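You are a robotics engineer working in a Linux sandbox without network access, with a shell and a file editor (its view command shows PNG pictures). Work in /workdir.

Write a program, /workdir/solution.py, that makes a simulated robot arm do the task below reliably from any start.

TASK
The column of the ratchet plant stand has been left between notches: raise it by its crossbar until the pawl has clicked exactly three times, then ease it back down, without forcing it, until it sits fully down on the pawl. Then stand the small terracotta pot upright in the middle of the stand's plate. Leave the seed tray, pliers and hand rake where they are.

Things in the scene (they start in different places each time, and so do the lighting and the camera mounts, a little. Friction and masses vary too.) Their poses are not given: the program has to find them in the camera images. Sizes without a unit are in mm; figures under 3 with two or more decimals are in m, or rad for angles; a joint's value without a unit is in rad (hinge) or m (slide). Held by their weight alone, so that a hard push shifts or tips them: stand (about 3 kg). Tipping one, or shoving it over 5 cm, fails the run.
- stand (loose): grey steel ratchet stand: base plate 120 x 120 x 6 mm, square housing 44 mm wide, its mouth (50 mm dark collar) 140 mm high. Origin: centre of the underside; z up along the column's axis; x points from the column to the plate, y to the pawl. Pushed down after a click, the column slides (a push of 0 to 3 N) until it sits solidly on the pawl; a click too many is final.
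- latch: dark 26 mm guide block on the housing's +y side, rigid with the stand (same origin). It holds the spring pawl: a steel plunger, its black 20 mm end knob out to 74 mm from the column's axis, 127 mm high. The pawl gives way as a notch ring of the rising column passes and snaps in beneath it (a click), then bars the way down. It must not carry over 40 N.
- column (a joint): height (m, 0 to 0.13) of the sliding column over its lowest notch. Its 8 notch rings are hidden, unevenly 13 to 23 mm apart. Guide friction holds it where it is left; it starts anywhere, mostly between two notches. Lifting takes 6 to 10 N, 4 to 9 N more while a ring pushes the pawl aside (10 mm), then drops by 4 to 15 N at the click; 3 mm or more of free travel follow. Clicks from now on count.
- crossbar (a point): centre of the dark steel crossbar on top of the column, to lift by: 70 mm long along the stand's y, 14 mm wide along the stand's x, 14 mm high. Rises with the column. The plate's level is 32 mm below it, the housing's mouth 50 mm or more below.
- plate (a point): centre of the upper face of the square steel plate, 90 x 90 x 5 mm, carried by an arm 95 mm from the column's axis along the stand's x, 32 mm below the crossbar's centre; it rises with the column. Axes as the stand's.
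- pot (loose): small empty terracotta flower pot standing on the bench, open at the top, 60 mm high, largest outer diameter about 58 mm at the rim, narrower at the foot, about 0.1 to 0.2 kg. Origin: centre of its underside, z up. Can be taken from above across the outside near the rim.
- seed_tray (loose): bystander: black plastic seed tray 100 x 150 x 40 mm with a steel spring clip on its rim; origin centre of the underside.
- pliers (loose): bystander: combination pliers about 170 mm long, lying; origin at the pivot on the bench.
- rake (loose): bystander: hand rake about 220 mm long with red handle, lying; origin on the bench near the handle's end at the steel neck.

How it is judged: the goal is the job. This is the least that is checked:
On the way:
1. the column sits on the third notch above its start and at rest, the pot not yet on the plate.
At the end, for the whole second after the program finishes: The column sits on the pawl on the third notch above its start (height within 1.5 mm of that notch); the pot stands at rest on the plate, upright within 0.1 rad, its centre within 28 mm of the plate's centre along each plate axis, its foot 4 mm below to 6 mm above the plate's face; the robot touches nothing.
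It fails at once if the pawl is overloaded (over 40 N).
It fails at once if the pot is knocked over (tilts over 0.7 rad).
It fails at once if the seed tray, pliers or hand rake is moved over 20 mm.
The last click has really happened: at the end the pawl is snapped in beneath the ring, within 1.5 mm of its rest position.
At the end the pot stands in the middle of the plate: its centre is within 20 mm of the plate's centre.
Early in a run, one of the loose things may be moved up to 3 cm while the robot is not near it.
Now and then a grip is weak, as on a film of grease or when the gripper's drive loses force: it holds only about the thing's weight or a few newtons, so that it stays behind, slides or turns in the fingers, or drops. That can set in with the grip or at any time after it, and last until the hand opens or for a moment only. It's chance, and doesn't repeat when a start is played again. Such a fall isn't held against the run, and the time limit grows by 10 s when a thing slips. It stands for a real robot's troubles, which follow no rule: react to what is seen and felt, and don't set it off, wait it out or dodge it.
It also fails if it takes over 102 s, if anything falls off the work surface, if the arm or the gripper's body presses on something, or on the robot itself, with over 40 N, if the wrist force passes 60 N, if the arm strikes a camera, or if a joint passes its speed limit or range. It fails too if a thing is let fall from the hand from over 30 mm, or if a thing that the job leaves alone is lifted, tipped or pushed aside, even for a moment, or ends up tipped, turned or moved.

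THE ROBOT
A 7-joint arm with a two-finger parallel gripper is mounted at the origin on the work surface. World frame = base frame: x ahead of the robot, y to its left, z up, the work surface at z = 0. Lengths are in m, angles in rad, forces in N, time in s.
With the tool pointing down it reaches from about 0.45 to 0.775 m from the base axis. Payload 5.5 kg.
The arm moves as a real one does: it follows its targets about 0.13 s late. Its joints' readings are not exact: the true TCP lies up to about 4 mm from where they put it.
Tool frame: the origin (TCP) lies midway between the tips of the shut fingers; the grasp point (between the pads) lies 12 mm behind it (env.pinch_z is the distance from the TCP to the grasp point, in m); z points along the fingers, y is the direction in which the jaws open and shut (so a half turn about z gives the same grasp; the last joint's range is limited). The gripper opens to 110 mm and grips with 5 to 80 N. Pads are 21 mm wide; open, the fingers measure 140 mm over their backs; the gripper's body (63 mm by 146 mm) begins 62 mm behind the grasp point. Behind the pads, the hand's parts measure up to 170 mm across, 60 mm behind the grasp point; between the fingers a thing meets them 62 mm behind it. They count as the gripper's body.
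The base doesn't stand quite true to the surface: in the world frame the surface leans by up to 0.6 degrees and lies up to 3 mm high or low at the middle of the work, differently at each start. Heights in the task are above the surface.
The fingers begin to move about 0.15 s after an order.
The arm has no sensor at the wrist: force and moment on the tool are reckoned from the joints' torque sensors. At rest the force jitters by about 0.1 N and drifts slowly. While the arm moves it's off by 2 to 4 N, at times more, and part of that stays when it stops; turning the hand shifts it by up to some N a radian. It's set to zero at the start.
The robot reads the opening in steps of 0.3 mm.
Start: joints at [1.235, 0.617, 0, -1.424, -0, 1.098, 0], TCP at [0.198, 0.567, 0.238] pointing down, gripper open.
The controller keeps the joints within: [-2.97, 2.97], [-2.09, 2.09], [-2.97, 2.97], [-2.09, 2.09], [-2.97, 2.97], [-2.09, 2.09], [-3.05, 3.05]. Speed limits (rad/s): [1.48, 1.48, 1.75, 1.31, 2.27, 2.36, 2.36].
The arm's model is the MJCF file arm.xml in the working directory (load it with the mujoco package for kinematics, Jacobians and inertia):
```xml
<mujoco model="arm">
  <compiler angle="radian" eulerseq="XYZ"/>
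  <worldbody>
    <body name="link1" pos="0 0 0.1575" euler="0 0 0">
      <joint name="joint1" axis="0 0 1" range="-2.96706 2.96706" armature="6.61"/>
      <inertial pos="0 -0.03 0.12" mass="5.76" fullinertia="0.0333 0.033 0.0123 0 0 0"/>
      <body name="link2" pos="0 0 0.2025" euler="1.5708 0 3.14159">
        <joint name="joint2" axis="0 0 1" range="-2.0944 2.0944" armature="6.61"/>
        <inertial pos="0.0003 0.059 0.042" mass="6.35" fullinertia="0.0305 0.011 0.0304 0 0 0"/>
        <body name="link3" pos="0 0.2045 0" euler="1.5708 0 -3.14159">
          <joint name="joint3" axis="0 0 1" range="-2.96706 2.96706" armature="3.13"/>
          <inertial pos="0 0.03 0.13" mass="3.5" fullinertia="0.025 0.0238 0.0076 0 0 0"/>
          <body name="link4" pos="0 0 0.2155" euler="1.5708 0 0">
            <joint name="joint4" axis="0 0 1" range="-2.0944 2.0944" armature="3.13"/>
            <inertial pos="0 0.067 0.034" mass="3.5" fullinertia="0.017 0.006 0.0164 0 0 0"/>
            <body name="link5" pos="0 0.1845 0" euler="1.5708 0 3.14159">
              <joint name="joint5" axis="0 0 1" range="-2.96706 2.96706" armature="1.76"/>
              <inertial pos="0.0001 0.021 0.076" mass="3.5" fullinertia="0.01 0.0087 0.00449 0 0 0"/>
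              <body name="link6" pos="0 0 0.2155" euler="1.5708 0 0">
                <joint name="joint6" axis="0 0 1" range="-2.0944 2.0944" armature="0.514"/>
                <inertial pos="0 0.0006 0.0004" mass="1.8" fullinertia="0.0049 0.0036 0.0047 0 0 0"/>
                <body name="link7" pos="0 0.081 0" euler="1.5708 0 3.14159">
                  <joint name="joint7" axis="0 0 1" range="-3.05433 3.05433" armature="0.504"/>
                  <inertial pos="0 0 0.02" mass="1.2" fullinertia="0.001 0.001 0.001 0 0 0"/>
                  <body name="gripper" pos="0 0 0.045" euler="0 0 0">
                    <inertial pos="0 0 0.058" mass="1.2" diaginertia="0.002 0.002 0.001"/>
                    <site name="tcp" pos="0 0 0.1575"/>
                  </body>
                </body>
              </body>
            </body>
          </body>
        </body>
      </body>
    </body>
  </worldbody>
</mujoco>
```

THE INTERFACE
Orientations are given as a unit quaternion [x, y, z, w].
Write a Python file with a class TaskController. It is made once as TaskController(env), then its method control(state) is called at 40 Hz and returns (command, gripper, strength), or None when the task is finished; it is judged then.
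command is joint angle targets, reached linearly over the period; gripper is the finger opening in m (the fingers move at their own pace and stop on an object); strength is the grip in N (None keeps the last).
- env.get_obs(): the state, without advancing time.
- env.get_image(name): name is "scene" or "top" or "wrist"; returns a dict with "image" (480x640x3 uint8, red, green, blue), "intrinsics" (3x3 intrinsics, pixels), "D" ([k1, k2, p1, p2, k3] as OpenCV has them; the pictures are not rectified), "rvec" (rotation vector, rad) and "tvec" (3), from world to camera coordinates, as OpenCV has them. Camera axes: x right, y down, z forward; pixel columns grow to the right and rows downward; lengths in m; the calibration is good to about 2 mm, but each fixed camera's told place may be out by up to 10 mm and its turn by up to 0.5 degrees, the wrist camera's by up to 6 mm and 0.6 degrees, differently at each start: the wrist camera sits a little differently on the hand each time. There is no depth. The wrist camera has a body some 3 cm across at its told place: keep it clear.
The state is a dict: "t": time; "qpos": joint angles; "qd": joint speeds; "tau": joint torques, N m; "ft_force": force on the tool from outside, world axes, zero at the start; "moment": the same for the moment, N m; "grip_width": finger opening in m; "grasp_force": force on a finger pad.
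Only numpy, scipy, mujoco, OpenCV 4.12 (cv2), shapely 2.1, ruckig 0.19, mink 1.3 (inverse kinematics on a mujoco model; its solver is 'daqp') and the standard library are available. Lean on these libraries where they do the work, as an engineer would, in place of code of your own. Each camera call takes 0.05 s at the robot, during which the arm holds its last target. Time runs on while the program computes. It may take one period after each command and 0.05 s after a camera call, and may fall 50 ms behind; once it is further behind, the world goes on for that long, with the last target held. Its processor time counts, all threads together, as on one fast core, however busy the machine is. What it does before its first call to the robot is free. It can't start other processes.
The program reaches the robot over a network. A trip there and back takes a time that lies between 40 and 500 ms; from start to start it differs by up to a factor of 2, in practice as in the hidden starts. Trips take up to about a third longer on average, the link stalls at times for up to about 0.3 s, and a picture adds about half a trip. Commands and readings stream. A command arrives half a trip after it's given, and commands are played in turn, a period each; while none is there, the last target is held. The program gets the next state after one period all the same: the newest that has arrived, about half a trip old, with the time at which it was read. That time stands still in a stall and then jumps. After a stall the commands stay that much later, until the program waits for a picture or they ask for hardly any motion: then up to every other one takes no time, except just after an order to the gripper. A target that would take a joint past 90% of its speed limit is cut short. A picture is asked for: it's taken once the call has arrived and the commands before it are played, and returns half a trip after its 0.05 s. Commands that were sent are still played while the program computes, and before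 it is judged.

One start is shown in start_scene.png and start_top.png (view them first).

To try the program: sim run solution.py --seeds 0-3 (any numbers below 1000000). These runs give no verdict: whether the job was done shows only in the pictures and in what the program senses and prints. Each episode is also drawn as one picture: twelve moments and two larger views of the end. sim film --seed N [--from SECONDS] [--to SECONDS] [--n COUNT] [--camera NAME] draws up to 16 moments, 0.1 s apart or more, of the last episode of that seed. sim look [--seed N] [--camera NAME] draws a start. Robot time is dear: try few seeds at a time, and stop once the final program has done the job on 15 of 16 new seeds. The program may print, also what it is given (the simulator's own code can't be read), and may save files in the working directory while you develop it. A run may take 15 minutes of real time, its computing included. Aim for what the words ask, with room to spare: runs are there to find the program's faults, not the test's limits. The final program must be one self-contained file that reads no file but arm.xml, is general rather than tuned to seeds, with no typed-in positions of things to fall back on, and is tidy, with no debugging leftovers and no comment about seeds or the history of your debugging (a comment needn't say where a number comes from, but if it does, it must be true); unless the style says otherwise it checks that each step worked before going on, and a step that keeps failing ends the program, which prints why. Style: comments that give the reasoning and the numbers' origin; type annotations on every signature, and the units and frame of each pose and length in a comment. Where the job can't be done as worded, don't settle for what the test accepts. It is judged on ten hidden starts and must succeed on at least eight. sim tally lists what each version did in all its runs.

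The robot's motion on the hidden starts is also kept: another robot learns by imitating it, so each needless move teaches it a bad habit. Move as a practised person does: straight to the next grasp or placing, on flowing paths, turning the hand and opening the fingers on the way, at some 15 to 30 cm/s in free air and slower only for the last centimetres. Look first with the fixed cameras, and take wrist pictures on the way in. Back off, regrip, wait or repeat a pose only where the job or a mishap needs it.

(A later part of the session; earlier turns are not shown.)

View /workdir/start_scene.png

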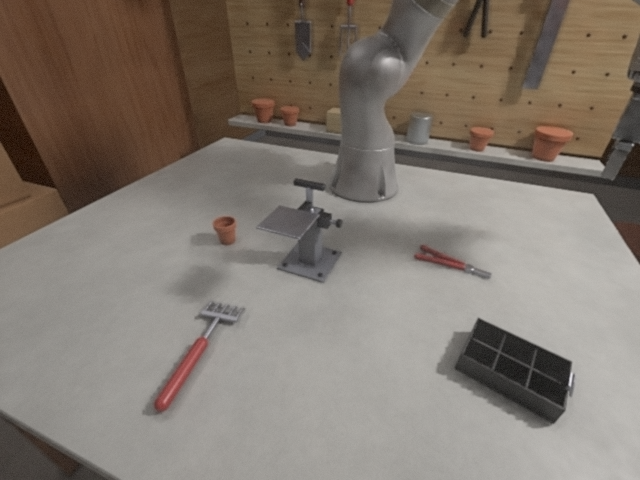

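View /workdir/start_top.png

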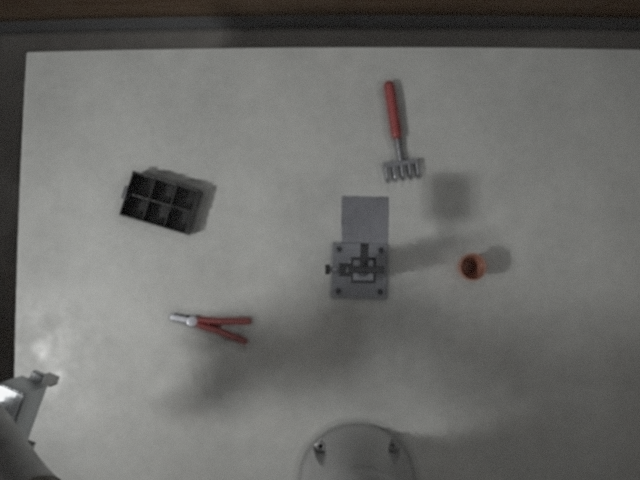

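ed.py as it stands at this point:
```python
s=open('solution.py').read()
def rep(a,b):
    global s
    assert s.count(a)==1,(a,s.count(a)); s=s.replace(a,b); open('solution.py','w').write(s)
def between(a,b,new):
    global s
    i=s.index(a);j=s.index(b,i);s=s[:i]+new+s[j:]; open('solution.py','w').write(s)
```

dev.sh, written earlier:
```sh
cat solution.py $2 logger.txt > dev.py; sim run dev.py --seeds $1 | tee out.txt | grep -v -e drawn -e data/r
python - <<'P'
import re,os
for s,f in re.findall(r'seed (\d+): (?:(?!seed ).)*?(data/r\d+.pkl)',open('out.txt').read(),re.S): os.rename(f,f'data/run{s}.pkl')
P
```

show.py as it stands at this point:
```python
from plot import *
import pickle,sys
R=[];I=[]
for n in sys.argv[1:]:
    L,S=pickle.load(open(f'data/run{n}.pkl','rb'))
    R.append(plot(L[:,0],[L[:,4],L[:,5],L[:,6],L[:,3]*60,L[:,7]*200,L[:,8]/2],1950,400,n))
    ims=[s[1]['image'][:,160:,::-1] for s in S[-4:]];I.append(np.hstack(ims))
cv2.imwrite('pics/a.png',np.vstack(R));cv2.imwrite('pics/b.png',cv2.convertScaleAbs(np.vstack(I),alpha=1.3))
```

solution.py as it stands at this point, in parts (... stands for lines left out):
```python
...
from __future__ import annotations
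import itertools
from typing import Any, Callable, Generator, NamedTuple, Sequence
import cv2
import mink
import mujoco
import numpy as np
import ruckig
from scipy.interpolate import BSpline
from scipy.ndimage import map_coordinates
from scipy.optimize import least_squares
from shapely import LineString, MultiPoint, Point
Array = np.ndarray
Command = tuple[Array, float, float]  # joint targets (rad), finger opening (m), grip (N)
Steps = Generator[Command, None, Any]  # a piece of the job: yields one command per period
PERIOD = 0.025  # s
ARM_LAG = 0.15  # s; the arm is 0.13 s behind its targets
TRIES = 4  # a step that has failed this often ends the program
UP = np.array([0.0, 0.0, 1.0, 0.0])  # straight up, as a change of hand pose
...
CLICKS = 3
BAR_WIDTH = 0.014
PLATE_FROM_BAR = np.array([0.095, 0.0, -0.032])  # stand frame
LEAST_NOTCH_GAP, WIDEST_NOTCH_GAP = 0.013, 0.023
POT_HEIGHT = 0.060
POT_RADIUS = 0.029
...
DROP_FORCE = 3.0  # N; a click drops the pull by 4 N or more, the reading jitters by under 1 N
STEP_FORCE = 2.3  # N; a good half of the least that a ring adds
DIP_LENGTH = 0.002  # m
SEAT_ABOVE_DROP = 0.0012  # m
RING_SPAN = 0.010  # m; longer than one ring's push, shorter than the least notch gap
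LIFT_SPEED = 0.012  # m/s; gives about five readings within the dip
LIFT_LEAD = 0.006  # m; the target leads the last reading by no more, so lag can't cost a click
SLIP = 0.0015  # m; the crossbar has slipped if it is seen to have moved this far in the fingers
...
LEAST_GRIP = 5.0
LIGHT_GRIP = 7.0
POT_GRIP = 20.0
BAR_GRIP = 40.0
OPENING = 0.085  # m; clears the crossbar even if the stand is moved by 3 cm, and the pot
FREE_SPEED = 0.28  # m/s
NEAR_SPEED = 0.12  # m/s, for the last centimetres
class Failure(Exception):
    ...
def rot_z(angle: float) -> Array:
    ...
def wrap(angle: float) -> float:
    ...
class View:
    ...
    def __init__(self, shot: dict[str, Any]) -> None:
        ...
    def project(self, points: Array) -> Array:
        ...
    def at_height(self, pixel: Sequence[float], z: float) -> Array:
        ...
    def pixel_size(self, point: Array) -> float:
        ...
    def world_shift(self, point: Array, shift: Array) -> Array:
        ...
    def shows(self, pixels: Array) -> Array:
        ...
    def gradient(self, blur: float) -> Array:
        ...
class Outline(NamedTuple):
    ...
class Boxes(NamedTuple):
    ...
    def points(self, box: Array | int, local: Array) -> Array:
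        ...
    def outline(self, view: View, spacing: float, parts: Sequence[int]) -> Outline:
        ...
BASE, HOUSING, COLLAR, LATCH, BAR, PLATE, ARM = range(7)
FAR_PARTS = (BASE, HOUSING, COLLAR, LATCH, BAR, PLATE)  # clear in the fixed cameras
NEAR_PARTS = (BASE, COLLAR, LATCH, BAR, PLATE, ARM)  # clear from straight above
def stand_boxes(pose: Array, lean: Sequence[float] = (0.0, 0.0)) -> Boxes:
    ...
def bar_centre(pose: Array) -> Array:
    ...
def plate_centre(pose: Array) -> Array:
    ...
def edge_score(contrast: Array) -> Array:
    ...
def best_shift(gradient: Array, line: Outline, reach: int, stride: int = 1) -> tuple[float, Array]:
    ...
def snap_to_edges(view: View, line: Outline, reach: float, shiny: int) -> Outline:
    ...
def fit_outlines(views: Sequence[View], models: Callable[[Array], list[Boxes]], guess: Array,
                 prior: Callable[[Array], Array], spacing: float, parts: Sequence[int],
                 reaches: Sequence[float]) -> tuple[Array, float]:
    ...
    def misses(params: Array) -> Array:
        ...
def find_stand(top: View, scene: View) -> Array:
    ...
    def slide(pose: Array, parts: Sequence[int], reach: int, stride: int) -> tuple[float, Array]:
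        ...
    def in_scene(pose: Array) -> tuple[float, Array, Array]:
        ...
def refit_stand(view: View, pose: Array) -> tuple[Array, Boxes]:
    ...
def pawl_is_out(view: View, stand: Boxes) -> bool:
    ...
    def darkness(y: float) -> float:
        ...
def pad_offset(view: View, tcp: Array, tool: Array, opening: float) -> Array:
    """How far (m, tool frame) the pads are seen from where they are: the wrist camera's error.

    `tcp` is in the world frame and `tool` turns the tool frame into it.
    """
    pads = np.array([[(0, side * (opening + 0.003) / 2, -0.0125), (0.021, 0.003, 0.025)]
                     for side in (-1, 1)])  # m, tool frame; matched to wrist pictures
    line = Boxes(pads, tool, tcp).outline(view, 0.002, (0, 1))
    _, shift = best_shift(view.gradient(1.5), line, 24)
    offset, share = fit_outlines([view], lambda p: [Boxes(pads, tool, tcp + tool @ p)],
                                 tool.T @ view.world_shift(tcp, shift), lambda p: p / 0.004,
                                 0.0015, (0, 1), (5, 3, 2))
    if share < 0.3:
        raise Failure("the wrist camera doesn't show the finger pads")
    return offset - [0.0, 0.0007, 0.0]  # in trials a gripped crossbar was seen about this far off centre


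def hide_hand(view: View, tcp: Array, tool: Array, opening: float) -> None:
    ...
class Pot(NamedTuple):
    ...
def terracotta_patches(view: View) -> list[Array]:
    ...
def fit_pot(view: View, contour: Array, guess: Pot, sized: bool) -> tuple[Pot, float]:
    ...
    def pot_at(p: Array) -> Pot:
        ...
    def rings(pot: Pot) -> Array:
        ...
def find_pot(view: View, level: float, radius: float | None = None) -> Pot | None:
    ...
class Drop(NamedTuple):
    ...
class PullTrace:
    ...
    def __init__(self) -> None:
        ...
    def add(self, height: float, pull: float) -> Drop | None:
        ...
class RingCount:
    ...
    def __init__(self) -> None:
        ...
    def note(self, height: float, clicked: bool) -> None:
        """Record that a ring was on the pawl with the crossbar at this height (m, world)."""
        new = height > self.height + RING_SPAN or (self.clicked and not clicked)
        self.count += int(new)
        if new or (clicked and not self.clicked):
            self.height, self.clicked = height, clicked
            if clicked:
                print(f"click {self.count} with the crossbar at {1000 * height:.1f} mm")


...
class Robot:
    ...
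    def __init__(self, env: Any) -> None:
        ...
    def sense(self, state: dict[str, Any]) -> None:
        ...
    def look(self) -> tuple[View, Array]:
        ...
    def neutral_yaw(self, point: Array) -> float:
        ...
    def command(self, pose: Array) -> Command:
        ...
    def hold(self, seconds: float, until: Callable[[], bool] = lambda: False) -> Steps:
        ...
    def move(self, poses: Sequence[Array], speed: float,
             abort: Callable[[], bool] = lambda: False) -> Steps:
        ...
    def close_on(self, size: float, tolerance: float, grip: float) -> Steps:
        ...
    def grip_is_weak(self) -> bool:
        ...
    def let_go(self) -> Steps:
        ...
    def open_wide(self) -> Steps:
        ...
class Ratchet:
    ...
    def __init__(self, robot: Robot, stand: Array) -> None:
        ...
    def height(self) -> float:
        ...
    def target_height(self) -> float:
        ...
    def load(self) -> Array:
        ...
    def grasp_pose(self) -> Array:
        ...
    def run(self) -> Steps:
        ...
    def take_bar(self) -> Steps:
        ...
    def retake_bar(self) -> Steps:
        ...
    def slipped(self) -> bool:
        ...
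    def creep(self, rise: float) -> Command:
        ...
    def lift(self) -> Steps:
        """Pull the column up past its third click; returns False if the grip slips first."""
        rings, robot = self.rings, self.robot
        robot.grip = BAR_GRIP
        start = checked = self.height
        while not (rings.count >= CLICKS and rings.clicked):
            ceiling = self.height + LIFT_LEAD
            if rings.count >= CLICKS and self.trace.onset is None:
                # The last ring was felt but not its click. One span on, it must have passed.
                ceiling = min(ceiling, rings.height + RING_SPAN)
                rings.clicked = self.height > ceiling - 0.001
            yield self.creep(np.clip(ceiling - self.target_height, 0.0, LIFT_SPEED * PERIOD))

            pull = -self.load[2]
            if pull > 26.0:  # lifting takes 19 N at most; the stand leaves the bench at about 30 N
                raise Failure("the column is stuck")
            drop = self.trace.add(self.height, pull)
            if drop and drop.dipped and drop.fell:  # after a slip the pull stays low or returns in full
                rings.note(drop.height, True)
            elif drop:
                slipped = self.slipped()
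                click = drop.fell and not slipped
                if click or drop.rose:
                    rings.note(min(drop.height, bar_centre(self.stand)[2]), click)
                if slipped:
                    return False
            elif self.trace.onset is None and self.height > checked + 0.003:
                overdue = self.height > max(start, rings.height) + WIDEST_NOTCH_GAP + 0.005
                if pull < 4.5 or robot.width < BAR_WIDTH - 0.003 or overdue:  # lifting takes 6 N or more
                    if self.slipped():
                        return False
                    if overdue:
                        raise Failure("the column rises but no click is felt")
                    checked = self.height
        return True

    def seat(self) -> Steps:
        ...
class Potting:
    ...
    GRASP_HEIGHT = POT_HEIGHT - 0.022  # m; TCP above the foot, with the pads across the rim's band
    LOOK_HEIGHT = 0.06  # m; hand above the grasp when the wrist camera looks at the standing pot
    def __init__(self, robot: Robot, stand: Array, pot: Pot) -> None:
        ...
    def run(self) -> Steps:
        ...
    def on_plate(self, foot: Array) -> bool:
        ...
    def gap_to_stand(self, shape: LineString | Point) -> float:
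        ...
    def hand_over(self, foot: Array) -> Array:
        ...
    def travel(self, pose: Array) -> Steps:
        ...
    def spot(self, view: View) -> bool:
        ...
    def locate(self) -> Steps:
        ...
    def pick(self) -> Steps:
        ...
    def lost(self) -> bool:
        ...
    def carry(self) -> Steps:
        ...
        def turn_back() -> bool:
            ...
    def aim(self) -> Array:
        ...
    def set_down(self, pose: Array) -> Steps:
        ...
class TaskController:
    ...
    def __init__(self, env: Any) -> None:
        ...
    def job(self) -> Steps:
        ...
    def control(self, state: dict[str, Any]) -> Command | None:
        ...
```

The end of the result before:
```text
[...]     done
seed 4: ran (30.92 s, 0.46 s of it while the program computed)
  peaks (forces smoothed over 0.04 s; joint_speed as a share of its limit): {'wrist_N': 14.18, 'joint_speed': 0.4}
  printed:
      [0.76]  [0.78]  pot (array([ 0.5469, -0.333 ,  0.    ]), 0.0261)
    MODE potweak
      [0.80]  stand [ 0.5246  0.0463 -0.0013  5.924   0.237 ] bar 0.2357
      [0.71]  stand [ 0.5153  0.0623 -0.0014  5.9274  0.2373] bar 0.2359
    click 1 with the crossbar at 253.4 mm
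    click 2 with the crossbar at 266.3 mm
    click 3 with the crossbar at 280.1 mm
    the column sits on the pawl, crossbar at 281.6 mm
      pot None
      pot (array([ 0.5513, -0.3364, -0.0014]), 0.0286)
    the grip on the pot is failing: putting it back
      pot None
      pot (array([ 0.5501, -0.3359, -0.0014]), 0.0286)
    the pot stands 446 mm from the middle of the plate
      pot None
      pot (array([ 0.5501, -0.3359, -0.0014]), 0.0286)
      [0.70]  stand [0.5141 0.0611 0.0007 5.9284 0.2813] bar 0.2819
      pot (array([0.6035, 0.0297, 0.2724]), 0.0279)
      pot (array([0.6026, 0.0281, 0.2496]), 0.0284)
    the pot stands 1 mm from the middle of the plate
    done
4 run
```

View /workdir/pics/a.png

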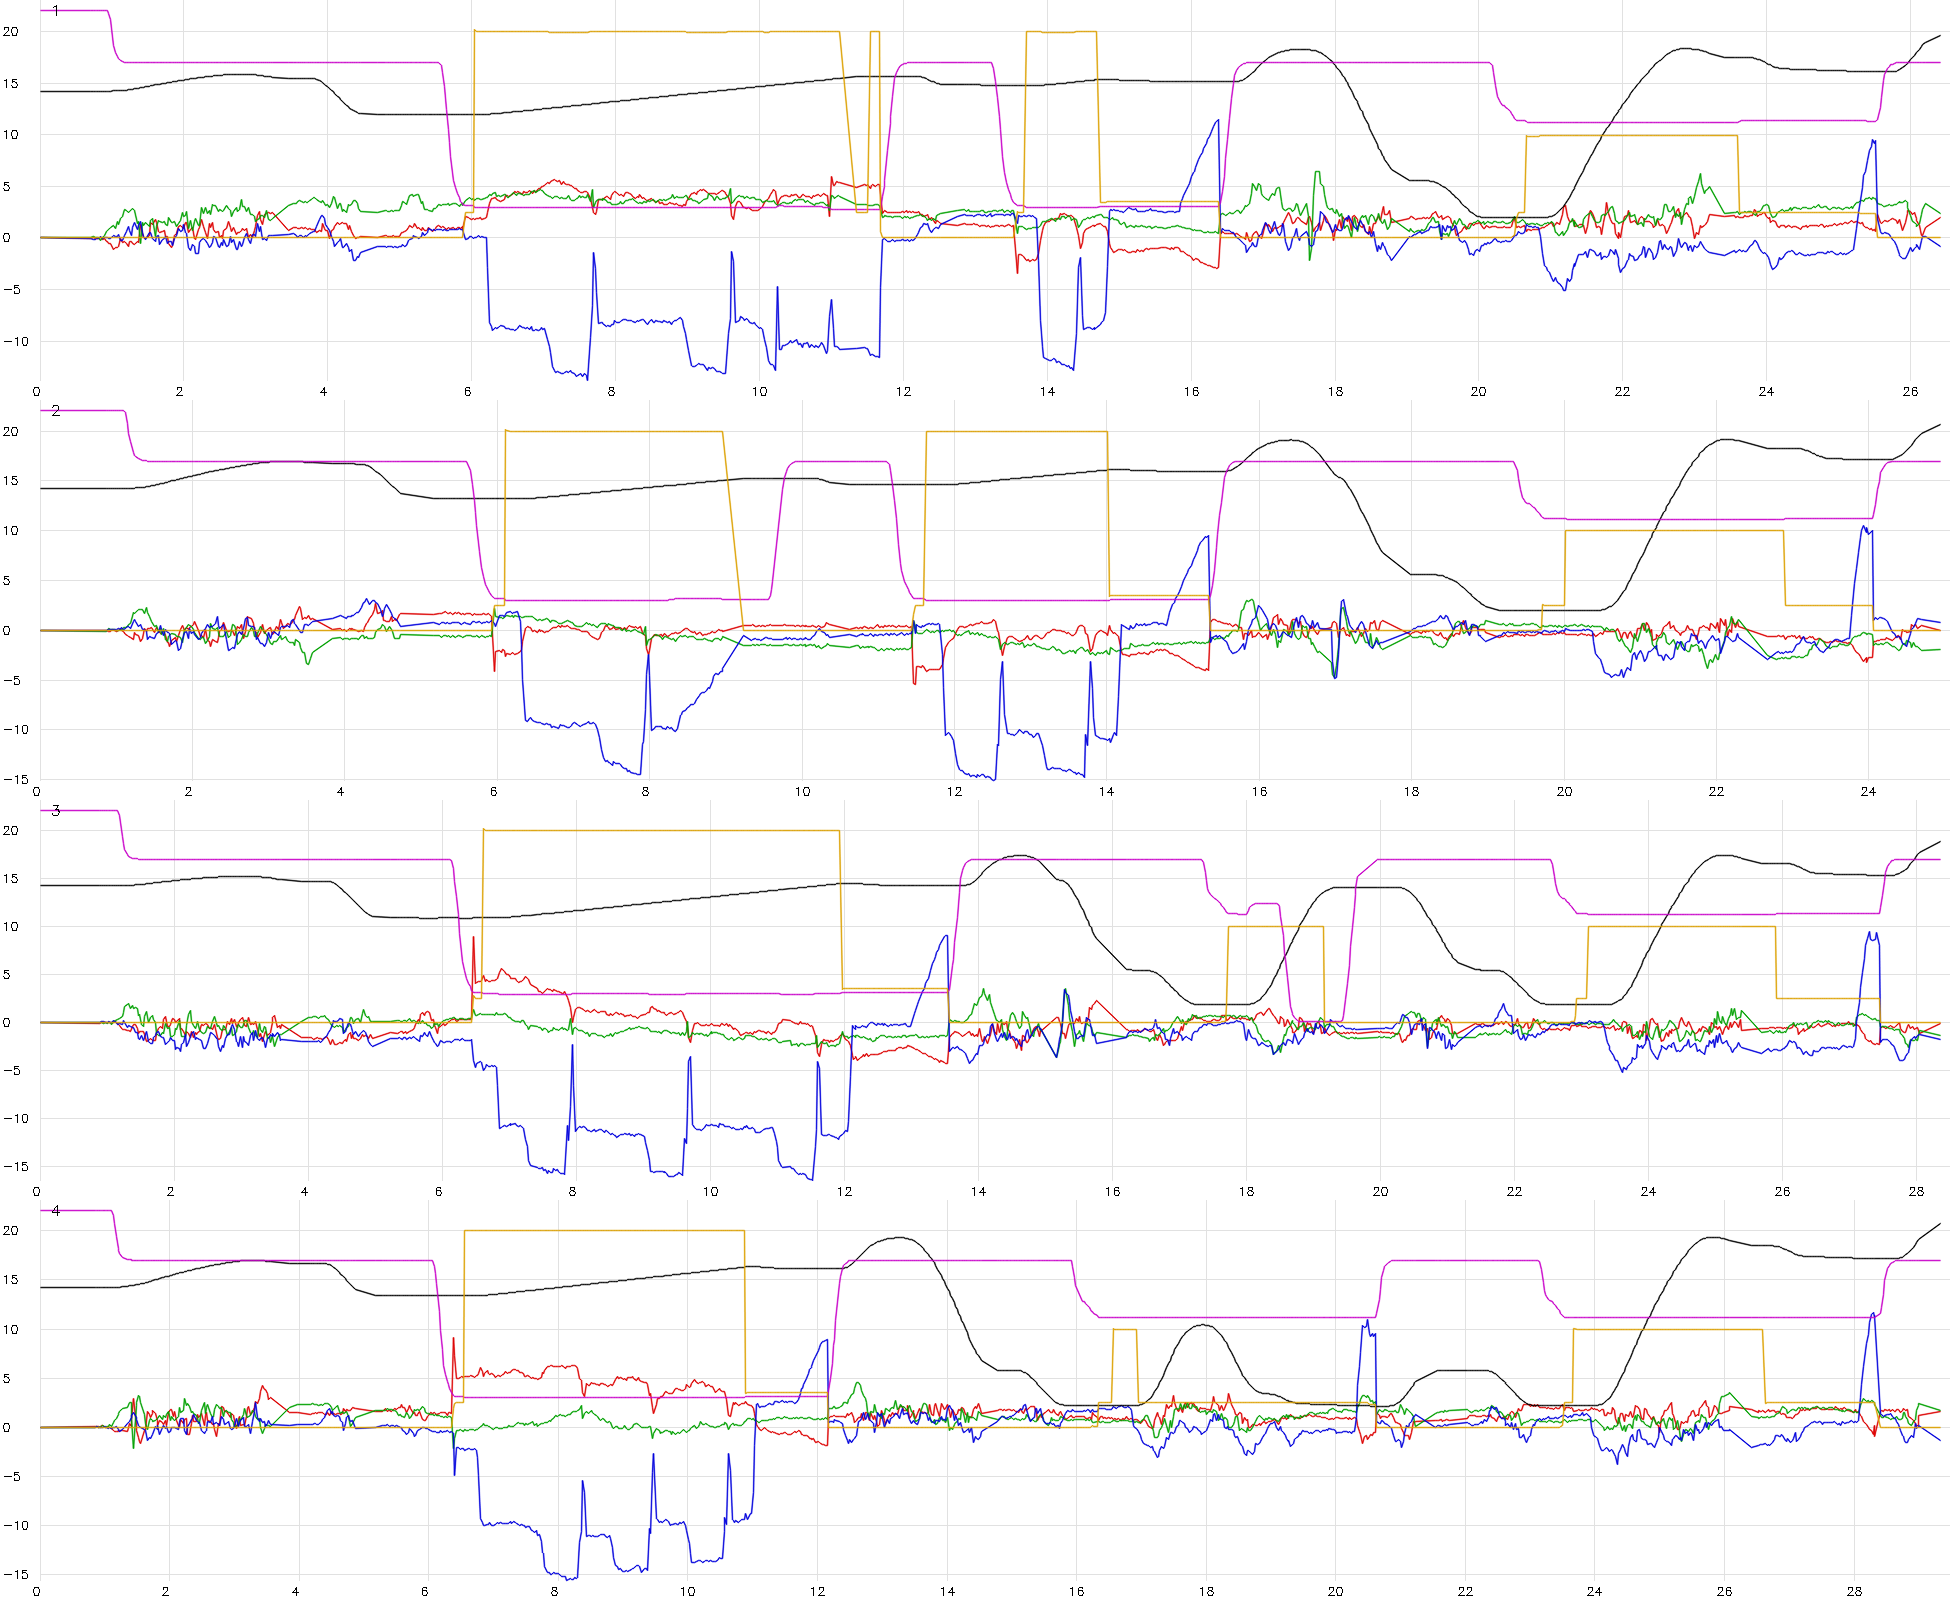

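```bash
cd /workdir; python - <<'E'
from ed import *
between("        new = height > self.height","\n\n# ------",'''        # Free travel follows a click, so a ring that is met 4 mm further on is already the next.
        gap = 0.004 if self.clicked and not clicked else RING_SPAN
        new = height > self.height + gap
        self.count += int(new)
        if new or clicked != self.clicked:
            self.height, self.clicked = height, clicked
            if clicked:
                print(f"click {self.count} with the crossbar at {1000 * height:.1f} mm")
''')
rep('''            if drop and drop.dipped and drop.fell:  # after a slip the pull stays low or returns in full
''','''            # After a slip the pull stays low or returns in full; after a click it returns in part.
            if drop and drop.dipped and drop.fell and not robot.grip_is_weak():
''')
rep("    return offset - [0.0, 0.0007, 0.0]  # in trials a gripped crossbar was seen about this far off centre","    return offset - [0.0, 0.0004, 0.0]  # the fit's bias, judged by the side force in trial grips")
import pickle
k=lambda n:int(pickle.load(open(f'data/run{n}.pkl','rb'))[1][1][1]['image'].sum()%100000)
open('mode.txt','w').write(repr({k(1):.0155,k(2):.0176}))
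E
python mc.py | tail -8
cat > inj2.txt <<'E'

_lift=Ratchet.lift
def lift(s):
    if hasattr(s,'pre'): return (yield from _lift(s))
    s.pre=eval(open('mode.txt').read())[int(s.robot.env.shots[1][1]['image'].sum()%100000)]
    for i in range(60): yield s.creep(s.pre/60)
    yield from s.robot.hold(.5);s.slipped();return False
Ratchet.lift=lift
E
bash dev.sh 1-2 inj2.txt | grep -v " pot"; python show.py 1 2
```

View /workdir/pics/a.png

```bash
cd /workdir; sed -n '/^# -* clicks/,$p' solution.py; awk 'length>104{print NR,length}' solution.py
```

```text
176 4  [ 0.6  99.    5.74] (7.3, 3, array([ 4.3, 26.6, 48.3, 61.3]), 0.2432)
209 4  [0.53 0.36 5.61] (6.4, 3, array([ 4.3, 24.2, 37.3, 50.3]), 0.2475)
281 4  [1.62 0.31 2.59] (8.4, 3, array([ 8.8, 21.8, 39.6, 56.2]), 0.2463)
903 4  [ 0.72 99.    5.05] (6.8, 3, array([ 5.7, 24.5, 37.5, 59.9]), 0.2485)
1470 4  [1.86 0.17 6.14] (9.0, 2, array([ 1.5, 17. , 30.4, 45.4]), 0.2445)
1478 4  [0.45 0.28 1.38] (6.1, 3, array([ 3.8, 20.1, 37. , 50.2]), 0.2422)
6 0.09688581314878893 14.0
seed 1: ran (26.24 s, 0.59 s of it while the program computed)
  peaks (forces smoothed over 0.04 s; joint_speed as a share of its limit): {'wrist_N': 14.26, 'joint_speed': 0.4}
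  printed:
      [0.72]  stand [ 0.4868  0.1115 -0.005   0.4197  0.2174] bar 0.2124
      [0.66]  stand [ 0.4779  0.0929 -0.0046  0.4178  0.2174] bar 0.2127
      [0.76]  stand [ 0.4783  0.0934 -0.0039  0.4182  0.2319] bar 0.228
    the crossbar slipped in the fingers: gripping again
      [0.70]  stand [ 0.4783  0.0933 -0.0045  0.4192  0.2321] bar 0.2276
    a ring is already holding the pawl aside
    click 1 with the crossbar at 228.8 mm
    click 2 with the crossbar at 251.7 mm
    click 3 with the crossbar at 264.8 mm
    the column sits on the pawl, crossbar at 266.0 mm
      [0.63]  stand [ 0.4784  0.0915 -0.0036  0.4192  0.2701] bar 0.2664
    done
seed 2: ran (26.99 s, 0.64 s of it while the program computed)
  peaks (forces smoothed over 0.04 s; joint_speed as a share of its limit): {'wrist_N': 13.94, 'joint_speed': 0.44}
  printed:
      [0.78]  stand [ 0.4626  0.0122 -0.0043  5.9236  0.2367] bar 0.2324
      [0.74]  stand [ 0.4628  0.0124 -0.0048  5.9234  0.2371] bar 0.2323
      [0.76]  stand [ 0.463   0.0123 -0.005   5.9257  0.2548] bar 0.2498
    the crossbar slipped in the fingers: gripping again
      [0.75]  stand [ 0.463   0.012  -0.0053  5.9242  0.2489] bar 0.2436
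    click 1 with the crossbar at 250.1 mm
    click 2 with the crossbar at 263.0 mm
    click 3 with the crossbar at 277.4 mm
    the column sits on the pawl, crossbar at 278.6 mm
      [0.60]  stand [ 0.462   0.0114 -0.0034  5.9214  0.2821] bar 0.2787
    done
2 run
```

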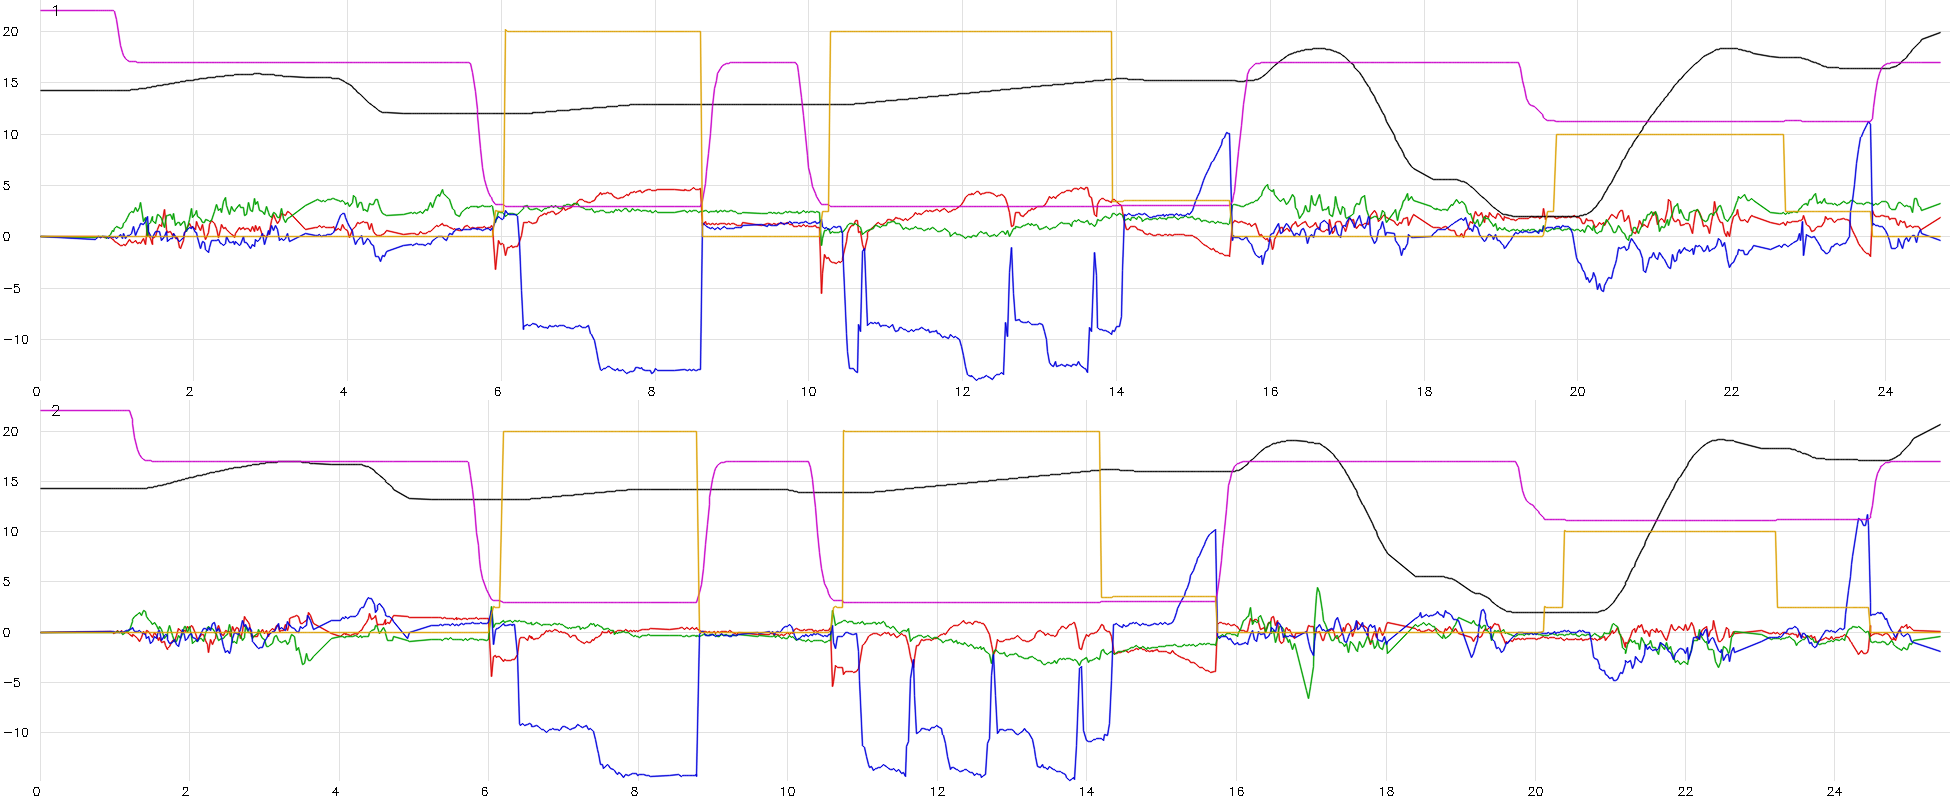

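```text
# -------------------------------------------------------------------------------------- clicks

class Drop(NamedTuple):
    """A sudden fall of the pull on the crossbar: a click, or the grip slipping."""
    height: float  # of the crossbar (m, world)
    rose: bool  # the pull had stepped up before, so a ring was on the pawl
    dipped: bool  # it came back up from its lowest, so the grip still holds
    fell: bool  # it ended lower than before, from a level that a ring may have caused


class PullTrace:
    """Finds the drops in the pull (N) against the crossbar's height (m, world) during one grip."""

    def __init__(self) -> None:
        self.samples: list[tuple[float, float]] = []
        self.fresh = 0  # first sample after the last drop
        self.onset: int | None = None  # first sample of a drop that is under way

    def add(self, height: float, pull: float) -> Drop | None:
        """Take a reading; returns a drop once its whole dip has been passed."""
        self.samples.append((height, pull))
        heights, pulls = np.array(self.samples).T
        low = len(pulls) - 1 if self.onset is None else self.onset
        if low <= self.fresh:
            return None
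        last = heights[low - 1]
        # Only nearby readings are compared, as the force's zero wanders while the arm moves.
        before = pulls[self.fresh:low][heights[self.fresh:low] > last - 0.002].max()
        if pulls[low] > before - DROP_FORCE:
            return None
        self.onset = low
        if height < heights[low] + DIP_LENGTH:
            return None
        taut = heights[0] + 0.0012  # m; by here the pull has built up
        earlier = pulls[:low][heights[:low] > max(taut, last - LEAST_NOTCH_GAP)]
        # A grip that began on a ring shows no step up, but free lifting takes 10 N at most.
        early = last < heights[0] + RING_SPAN
        rose = before - earlier.min(initial=before) > STEP_FORCE or (early and before > 12.5)
        after = pulls[-2:].max()
        # Fill in the dip, or it would pass for free travel before the next drop.
        self.samples[low:] = zip(heights[low:], pulls[low:].clip(after))
        self.fresh, self.onset = len(pulls) - 1, None
        return Drop(height=(last + heights[low]) / 2, rose=rose,
                    dipped=after - pulls[low:].min() > STEP_FORCE,
                    fell=before - after > STEP_FORCE and (rose or early))


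class RingCount:
    """Counts rings rather than drops, so that a slip on a ring and its later click count once."""

    def __init__(self) -> None:
        self.count = 0
        self.height = -np.inf  # of the crossbar (m, world) where the last ring was felt
        self.clicked = True  # whether that ring has surely passed the pawl

    def note(self, height: float, clicked: bool) -> None:
        """Record that a ring was on the pawl with the crossbar at this height (m, world)."""
        # Free travel follows a click, so a ring that is met 4 mm further on is already the next.
        gap = 0.004 if self.clicked and not clicked else RING_SPAN
        new = height > self.height + gap
        self.count += int(new)
        if new or clicked != self.clicked:
            self.height, self.clicked = height, clicked
            if clicked:
                print(f"click {self.count} with the crossbar at {1000 * height:.1f} mm")


# --------------------------------------------------------------------------------------- robot

class Robot:
    """The arm, gripper and wrist camera: their newest readings and their targets."""

    def __init__(self, env: Any) -> None:
        self.env = env
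        self.model = mujoco.MjModel.from_xml_path("arm.xml")
        self.data = mujoco.MjData(self.model)
        self.joints = mink.Configuration(self.model)
        self.reach = mink.FrameTask("tcp", "site", position_cost=1.0, orientation_cost=0.5)
        self.elbow_up = mink.PostureTask(self.model, cost=0.05 * np.eye(7)[2])
        self.elbow_up.set_target(np.zeros(7))
        self.limits = [mink.ConfigurationLimit(self.model, min_distance_from_limits=0.02)]

        self.sense(env.get_obs())
        self.joints.update(np.array(self.state["qpos"]))
        self.target = np.r_[self.tcp, np.arctan2(self.tool[1, 0], self.tool[0, 0])]  # hand pose
        self.opening, self.grip = OPENING, LEAST_GRIP
        # Heading of the hand less the bearing of the TCP when the last joint is at mid-range.
        self.neutral = self.target[3] - np.arctan2(self.tcp[1], self.tcp[0]) + self.state["qpos"][6]

        view = View(env.get_image("wrist"))
        self.camera_turn = view.rotation @ self.tool  # tool to camera
        self.camera_place = self.tool.T @ (view.eye - self.tcp)  # as told (m, tool frame)
        self.camera_error = pad_offset(view, self.tcp, self.tool, self.width)  # m, tool frame

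    def sense(self, state: dict[str, Any]) -> None:
        """Take in a new state."""
        self.state = state
        self.data.qpos[:] = state["qpos"]
        mujoco.mj_kinematics(self.model, self.data)
        self.tcp = self.data.site("tcp").xpos.copy()  # m, world
        self.tool = self.data.site("tcp").xmat.reshape(3, 3).copy()  # tool to world
        self.force = np.array(state["ft_force"])  # N, world
        self.width = state["grip_width"]  # m

    def look(self) -> tuple[View, Array]:
        """A wrist picture, corrected for the camera's error, and the TCP (m, world) as it was taken."""
        view = View(self.env.get_image("wrist"))
        self.sense(self.env.get_obs())
        tool = view.rotation.T @ self.camera_turn
        tcp = view.eye - tool @ self.camera_place
        view.eye = view.eye - tool @ self.camera_error
        hide_hand(view, tcp, tool, self.width)
        return view, tcp

    def neutral_yaw(self, point: Array) -> float:
        """The hand's heading over a world point with the last joint at mid-range."""
        return self.neutral + np.arctan2(point[1], point[0])

    def command(self, pose: Array) -> Command:
        """The command for a hand pose close to the last one."""
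        self.target = pose
        down = mink.SO3.from_matrix(rot_z(pose[3]) @ np.diag([1.0, -1.0, -1.0]))
        self.reach.set_target(mink.SE3.from_rotation_and_translation(down, pose[:3]))
        for _ in range(2):
            step = mink.solve_ik(self.joints, [self.reach, self.elbow_up], PERIOD, "daqp",
                                 damping=1e-6, limits=self.limits)
            self.joints.integrate_inplace(step, PERIOD)
        return self.joints.q, self.opening, self.grip

    def hold(self, seconds: float, until: Callable[[], bool] = lambda: False) -> Steps:
        """Keep still for so long, or until a condition is met."""
        for _ in range(round(seconds / PERIOD)):
            if until():
                return
            yield self.command(self.target)

    def move(self, poses: Sequence[Array], speed: float,
             abort: Callable[[], bool] = lambda: False) -> Steps:
        """Sweep past hand poses, rounding the corners, and stop at the last; speed in m/s.

        Brakes along the path if `abort` comes true. Returns whether it got through without that.
        """
        corners = np.array([self.target, *poses])
        degree = min(2, len(poses))
        knots = np.r_[[0] * degree, np.linspace(0, 1, len(corners) - degree + 1), [1] * degree]
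        path = BSpline(knots, corners, degree)(np.linspace(0, 1, 300))
        # A radian of turn counts as 0.2 m, which keeps the last joint well within its speed limit.
        lengths = np.linalg.norm(np.diff(path, axis=0) * [1, 1, 1, 0.2], axis=1)
        along = np.r_[0, np.cumsum(lengths)]

        planner, goal = ruckig.Ruckig(1, PERIOD), ruckig.InputParameter(1)
        now = ruckig.OutputParameter(1)
        goal.target_position = [along[-1]]
        goal.max_velocity, goal.max_acceleration, goal.max_jerk = [speed], [0.7], [5.0]
        result, aborted = ruckig.Result.Working, False
        while result == ruckig.Result.Working:
            if abort():
                goal.control_interface, aborted = ruckig.ControlInterface.Velocity, True
            result = planner.update(goal, now)
            now.pass_to_input(goal)
            yield self.command(np.array([np.interp(now.new_position[0], along, p) for p in path.T]))
        return not aborted

    def close_on(self, size: float, tolerance: float, grip: float) -> Steps:
        """Close gently on a thing `size` m wide; returns whether it is held, with `grip` N."""
        # The fingers slow down as they near their order, so lead them in to the thing.
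        self.opening, self.grip = size + 0.006, LEAST_GRIP
        yield from self.hold(0.2)
        for _ in range(round(2.0 / PERIOD)):
            if self.state["grasp_force"] > LEAST_GRIP / 2 or self.width < size - tolerance:
                break
            self.opening = max(0.0, self.opening - 0.05 * PERIOD)
            yield self.command(self.target)
        yield from self.hold(0.3, lambda: self.width < size + tolerance)
        if abs(self.width - size) > tolerance:
            return False
        self.opening, self.grip = 0.0, grip
        yield from self.hold(1.2, lambda: not self.grip_is_weak())  # longest trip and a stall
        return not self.grip_is_weak()

    def grip_is_weak(self) -> bool:
        """Whether the pads press with clearly less than the force that was ordered."""
        return self.state["grasp_force"] < 0.8 * self.grip

    def let_go(self) -> Steps:
        """Open the fingers and give them the time to begin moving."""
        self.opening = OPENING
        yield from self.hold(0.2)

    def open_wide(self) -> Steps:
        """Open the fingers and wait until they have got there, so that a picture can be read."""
        self.opening = OPENING
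        yield from self.hold(1.5, lambda: self.width > OPENING - 0.004)


# ----------------------------------------------------------------------------------------- job

class Ratchet:
    """Raises the column by three clicks and seats it."""

    def __init__(self, robot: Robot, stand: Array) -> None:
        self.robot = robot
        self.stand = stand  # stand pose
        self.rings = RingCount()
        self.trace = PullTrace()
        self.bar_over_tcp = robot.env.pinch_z  # m, world z
        self.free_force = np.zeros(3)  # N, world: the reading with nothing in the hand

    @property
    def height(self) -> float:
        """Height of the held crossbar (m, world) at the newest reading."""
        return self.robot.tcp[2] + self.bar_over_tcp

    @property
    def target_height(self) -> float:
        """Height of the held crossbar (m, world) once the arm has reached its target."""
        return self.robot.target[2] + self.bar_over_tcp

    @property
    def load(self) -> Array:
        """Force of the crossbar on the hand (N, world)."""
        return self.robot.force - self.free_force

    def grasp_pose(self) -> Array:
        """Hand pose with the jaws across the crossbar, the camera on the pawl's side if it can be."""
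        bar = bar_centre(self.stand)
        neutral = self.robot.neutral_yaw(bar)
        turn = wrap(self.stand[3] - np.pi / 2 - neutral)
        if abs(turn) > 2.8:  # the last joint's range ends at 3.05
            turn = wrap(turn + np.pi)
        return np.r_[bar, neutral + turn] - self.robot.env.pinch_z * UP

    def run(self) -> Steps:
        """Do this part of the job; returns the stand pose, with the hand open round the crossbar."""
        robot = self.robot
        above = self.grasp_pose() + 0.055 * UP
        crest = 0.2 * robot.target + 0.8 * above
        crest[2] = above[2] + 0.02
        yield from robot.move([crest, above], FREE_SPEED)
        self.stand, _ = refit_stand(robot.look()[0], self.stand)
        yield from self.take_bar()
        for _ in range(TRIES + CLICKS):
            if not (yield from self.lift()):
                yield from self.retake_bar()
            elif (yield from self.seat()):
                self.stand[4] = self.height - self.stand[2]
                yield from robot.let_go()
                return self.stand
            elif self.slipped():
                yield from self.retake_bar()
            else:
                print("the column came down past the last ring, so that has not clicked yet")
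                self.rings.clicked, self.trace = False, PullTrace()
        raise Failure("the column would not come to sit on its third notch")

    def take_bar(self) -> Steps:
        """Bring the open fingers round the crossbar and grip it."""
        robot = self.robot
        for _ in range(TRIES):
            grasp = self.grasp_pose()
            over = grasp + 0.5 * (robot.target[2] - grasp[2]) * UP
            yield from robot.move([over, grasp], NEAR_SPEED)
            # A side push of some 7 N would tip the stand, so centre on a last, steady look.
            yield from robot.hold(ARM_LAG)
            view, _ = robot.look()
            self.stand, model = refit_stand(view, self.stand)
            if pawl_is_out(view, model):
                # Its click may come before the pull has built up, and so go unfelt.
                print("a ring is already holding the pawl aside")
                self.rings.note(bar_centre(self.stand)[2], False)
            yield from robot.move([self.grasp_pose()], NEAR_SPEED)
            self.free_force = robot.force
            if (yield from robot.close_on(BAR_WIDTH, 0.004, BAR_GRIP)):
                self.bar_over_tcp, self.trace = robot.env.pinch_z, PullTrace()
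                return
            print("the fingers have no firm hold of the crossbar: gripping again")
            yield from self.robot.open_wide()
        raise Failure("could not grip the crossbar")

    def retake_bar(self) -> Steps:
        """Grip afresh after a slip; guide friction holds the column meanwhile."""
        print("the crossbar slipped in the fingers: gripping again")
        yield from self.robot.open_wide()
        yield from self.take_bar()

    def slipped(self) -> bool:
        """Look whether the crossbar has moved in the fingers, and update the stand pose."""
        view, tcp = self.robot.look()
        expected = tcp[2] + self.bar_over_tcp
        # Only the column can have moved. It leaves the pads after sliding some 20 mm.
        edges = view.gradient(2.0)
        poses = [np.r_[self.stand[:4], expected + slide - self.stand[2]]
                 for slide in np.arange(-0.03, 0.016, 0.003)]
        guess = max(poses, key=lambda pose: best_shift(
            edges, stand_boxes(pose).outline(view, 0.006, (BAR, PLATE, ARM)), 1)[0])
        self.stand, _ = refit_stand(view, guess)
        return abs(bar_centre(self.stand)[2] - expected) > SLIP

    def creep(self, rise: float) -> Command:
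        """Move the held crossbar up by `rise` m, yielding sideways as the column isn't quite plumb."""
        side = self.load[:2]
        give = 1e-4 * PERIOD * (side - side.clip(-1.5, 1.5))  # 0.1 mm/s per N beyond the noise
        return self.robot.command(self.robot.target + np.r_[give, rise, 0.0])

    def lift(self) -> Steps:
        """Pull the column up past its third click; returns False if the grip slips first."""
        rings, robot = self.rings, self.robot
        robot.grip = BAR_GRIP
        start = checked = self.height
        while not (rings.count >= CLICKS and rings.clicked):
            ceiling = self.height + LIFT_LEAD
            if rings.count >= CLICKS and self.trace.onset is None:
                # The last ring was felt but not its click. One span on, it must have passed.
                ceiling = min(ceiling, rings.height + RING_SPAN)
                rings.clicked = self.height > ceiling - 0.001
            yield self.creep(np.clip(ceiling - self.target_height, 0.0, LIFT_SPEED * PERIOD))

            pull = -self.load[2]
            if pull > 26.0:  # lifting takes 19 N at most; the stand leaves the bench at about 30 N
                raise Failure("the column is stuck")
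            drop = self.trace.add(self.height, pull)
            # After a slip the pull stays low or returns in full; after a click it returns in part.
            if drop and drop.dipped and drop.fell and not robot.grip_is_weak():
                rings.note(drop.height, True)
            elif drop:
                slipped = self.slipped()
                click = drop.fell and not slipped
                if click or drop.rose:
                    rings.note(min(drop.height, bar_centre(self.stand)[2]), click)
                if slipped:
                    return False
            elif self.trace.onset is None and self.height > checked + 0.003:
                overdue = self.height > max(start, rings.height) + WIDEST_NOTCH_GAP + 0.005
                if pull < 4.5 or robot.width < BAR_WIDTH - 0.003 or overdue:  # lifting takes 6 N or more
                    if self.slipped():
                        return False
                    if overdue:
                        raise Failure("the column rises but no click is felt")
                    checked = self.height
        return True

    def seat(self) -> Steps:
        """Ease the column down; returns whether it came to a solid stop."""
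        self.robot.grip = LIGHT_GRIP
        seat = self.rings.height + SEAT_ABOVE_DROP
        while self.height > seat - 0.004:
            # Sliding takes 3 N at most. Well above the seat, ask for clearer proof of a stop.
            if self.load[2] > (6.0 if self.height < seat + 0.001 else 9.0):
                print(f"the column sits on the pawl, crossbar at {1000 * self.height:.1f} mm")
                return True
            # The seat is stiff, about 25 N/mm, so arrive at 1 mm/s.
            speed = np.clip(5.0 * (self.target_height - seat - 0.0003), 0.001, LIFT_SPEED)
            yield self.creep(-speed * PERIOD)
        return False


class Potting:
    """Stands the pot in the middle of the plate."""

    GRASP_HEIGHT = POT_HEIGHT - 0.022  # m; TCP above the foot, with the pads across the rim's band
    LOOK_HEIGHT = 0.06  # m; hand above the grasp when the wrist camera looks at the standing pot

    def __init__(self, robot: Robot, stand: Array, pot: Pot) -> None:
        self.robot = robot
        self.stand = stand  # stand pose
        self.pot = pot  # where it last stood

    def run(self) -> Steps:
        """Do this part of the job, taking the pot up again if it slips or lands off the middle."""
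        for _ in range(TRIES):
            if (yield from self.pick()):
                yield from self.carry()
            yield from self.locate()
            miss = np.linalg.norm(self.pot.foot - plate_centre(self.stand))
            print(f"the pot stands {1000 * miss:.0f} mm from the middle of the plate")
            if miss < 0.012:  # well inside the 20 mm that are asked for
                return
        raise Failure("could not stand the pot in the middle of the plate")

    def on_plate(self, foot: Array) -> bool:
        """Whether a pot with its foot at this world point is on the plate."""
        return np.linalg.norm(foot - plate_centre(self.stand)) < 0.06

    def gap_to_stand(self, shape: LineString | Point) -> float:
        """Distance (m), seen from above, from a shape in the world's x and y to the stand."""
        corners = np.array([(-0.025, -0.035), (-0.025, 0.074), (0.14, -0.045), (0.14, 0.045)])
        placed = corners @ rot_z(self.stand[3])[:2, :2].T + self.stand[:2]  # crossbar, knob, plate
        return MultiPoint(placed).convex_hull.distance(shape)

    def hand_over(self, foot: Array) -> Array:
        """Hand pose for a pot with its foot at a world point, turning the hand as little as may be."""
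        neutral = self.robot.neutral_yaw(foot)
        least = np.clip(self.robot.target[3], neutral - 2.6, neutral + 2.6)  # within the last joint
        for yaw in least + np.array(sorted(np.linspace(-3.0, 3.0, 21), key=abs)):
            # The hand's two ends and the camera (m, tool frame), each some 4 cm round.
            parts = np.array([(0, -0.06), (0, 0.06), (-0.06, 0)]) @ rot_z(yaw)[:2, :2].T + foot[:2]
            clear = self.gap_to_stand(LineString(parts)) > 0.045
            if abs(yaw - neutral) < 2.7 and (clear or self.on_plate(foot)):
                return np.r_[foot, yaw] + self.GRASP_HEIGHT * UP
        raise Failure("the pot stands too close to the stand for the hand to get at it")

    def travel(self, pose: Array) -> Steps:
        """Take the empty hand to a hand pose, arching over the stand if that is near the way."""
        start, corners = self.robot.target, [pose]
        far = np.linalg.norm(pose[:2] - start[:2]) > 0.05
        if far and self.gap_to_stand(LineString([start[:2], pose[:2]])) < 0.11:  # the hand's reach
            clear = max(bar_centre(self.stand)[2] + 0.04, pose[2])  # m; fingertips over the crossbar
            corners = [np.r_[p[:2], clear, p[3]] for p in (start, 0.1 * start + 0.9 * pose)] + corners
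        yield from self.robot.move(corners, FREE_SPEED)

    def spot(self, view: View) -> bool:
        """Note where a picture shows the pot standing; returns False if it doesn't."""
        for level in (plate_centre(self.stand)[2], self.stand[2]):
            pot = find_pot(view, level)  # at the wrong level it comes out the wrong size
            if pot:
                reachable = 0.35 < np.linalg.norm(pot.foot[:2]) < 0.78
                if self.on_plate(pot.foot) or (level == self.stand[2] and reachable):
                    self.pot = pot
                    return True
        return False

    def locate(self) -> Steps:
        """Find where the pot has come to stand, with the hand open above it or beside it."""
        robot = self.robot
        yield from robot.open_wide()
        for _ in range(2):
            if self.spot(robot.look()[0]):
                return
            if any(self.spot(View(robot.env.get_image(name))) for name in ("scene", "top")):
                return
            yield from robot.move([robot.target + 0.06 * UP], NEAR_SPEED)  # for a wider view
        raise Failure("the pot is nowhere to be seen standing upright")

    def pick(self) -> Steps:
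        """Go over to the pot and grip it; returns whether it is held."""
        robot = self.robot
        yield from self.travel(self.hand_over(self.pot.foot) + self.LOOK_HEIGHT * UP)
        if not self.spot(robot.look()[0]):
            return False
        grasp = self.hand_over(self.pot.foot)
        # The sideways part is done before the fingertips are down at the rim.
        yield from robot.move([grasp + 0.05 * UP, grasp + 0.02 * UP, grasp], NEAR_SPEED)
        for _ in range(2):
            if (yield from robot.close_on(2 * self.pot.radius, 0.008, POT_GRIP)):
                self.pot = Pot(self.pot.foot, robot.width / 2)
                return True
            print("the fingers have no firm hold of the pot")
            yield from robot.open_wide()
        yield from robot.move([grasp + self.LOOK_HEIGHT * UP], FREE_SPEED)
        return False

    def lost(self) -> bool:
        """Whether the fingers have closed to well under the pot's size."""
        return self.robot.width < 1.2 * self.pot.radius

    def carry(self) -> Steps:
        """Take the held pot to the plate and set it down, unless the grip fails on the way."""
        robot = self.robot
        start = robot.target
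        hover = self.hand_over(plate_centre(self.stand)) + 0.02 * UP
        # Be at full height before the pot, even if it has slid down, comes over the plate's edge.
        crest = hover + 0.015 * UP
        back = (start - hover) * (1 - UP)
        back *= 0.18 / max(np.linalg.norm(back[:2]), 0.18)
        lifted = start + min(0.08, crest[2] - start[2]) * UP

        def turn_back() -> bool:
            # With a failing grip make for whichever is nearer, the bench or the plate.
            early = np.linalg.norm(robot.target - start) < np.linalg.norm(robot.target - hover)
            return self.lost() or (early and robot.grip_is_weak())

        if (yield from robot.move([lifted, crest + back, crest, hover], FREE_SPEED, turn_back)):
            yield from self.set_down(self.aim())
        elif not self.lost():
            print("the grip on the pot is failing: putting it back")
            if robot.target[2] > start[2] + 0.02:
                yield from robot.move([start + 0.02 * UP], FREE_SPEED, self.lost)
            yield from self.set_down(start)
        if self.lost():
            print("the pot slid out of the fingers")

    def aim(self) -> Array:
        """Look at the held pot and the plate; returns the hand pose that joins them."""
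        view, tcp = self.robot.look()
        # The plate's height was felt at the seat, which is better than this picture can tell it.
        self.stand[[0, 1, 3]] = refit_stand(view, self.stand)[0][[0, 1, 3]]
        gripped = tcp - self.GRASP_HEIGHT * UP[:3]  # the foot, if the pot is where it was gripped
        pot = find_pot(view, gripped[2], self.pot.radius)
        foot = pot.foot if pot else gripped
        return np.r_[tcp + plate_centre(self.stand) - foot, self.robot.target[3]]

    def set_down(self, pose: Array) -> Steps:
        """Lower the pot until it touches, near this hand pose, then let go and draw back."""
        robot = self.robot
        free = robot.force[2]
        robot.grip = LEAST_GRIP  # so that an early touch slides the pot instead of loading the pawl
        if not (yield from robot.move([pose + 0.0035 * UP], NEAR_SPEED / 2, self.lost)):
            return
        # If no touch is felt the pot is sliding up in a weak grip, and so is down as well.
        while robot.tcp[2] > pose[2] - 0.008 and not self.lost():
            near = robot.tcp[2] < pose[2] + 0.006
            if near and robot.force[2] > free + 3.5:  # over the pot's weight and the reading's error
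                break
            yield robot.command(robot.target - 0.004 * PERIOD * UP)
        yield from robot.let_go()
        yield from robot.move([robot.target + self.LOOK_HEIGHT * UP], FREE_SPEED)


class TaskController:
    """Plays the job one command at a time."""

    def __init__(self, env: Any) -> None:
        cv2.setNumThreads(1)
        self.env = env
        self.robot: Robot | None = None
        self.steps = self.job()

    def job(self) -> Steps:
        """The whole job, from the first look to the last."""
        self.robot = Robot(self.env)
        top, scene = (View(self.env.get_image(name)) for name in ("top", "scene"))
        stand, pot = find_stand(top, scene), find_pot(top, 0.0)
        if pot is None:
            raise Failure("the top camera doesn't show the pot")
        stand = yield from Ratchet(self.robot, stand).run()
        yield from Potting(self.robot, stand, Pot(np.r_[pot.foot[:2], stand[2]], pot.radius)).run()
        print("done")

    def control(self, state: dict[str, Any]) -> Command | None:
        """The next command, or None when the job is done or has failed."""
        if self.robot is not None:
            self.robot.sense(state)
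        try:
            return next(self.steps, None)
        except Failure as failure:
            print(f"stopped: {failure}")
            return None
409 106
775 105
```

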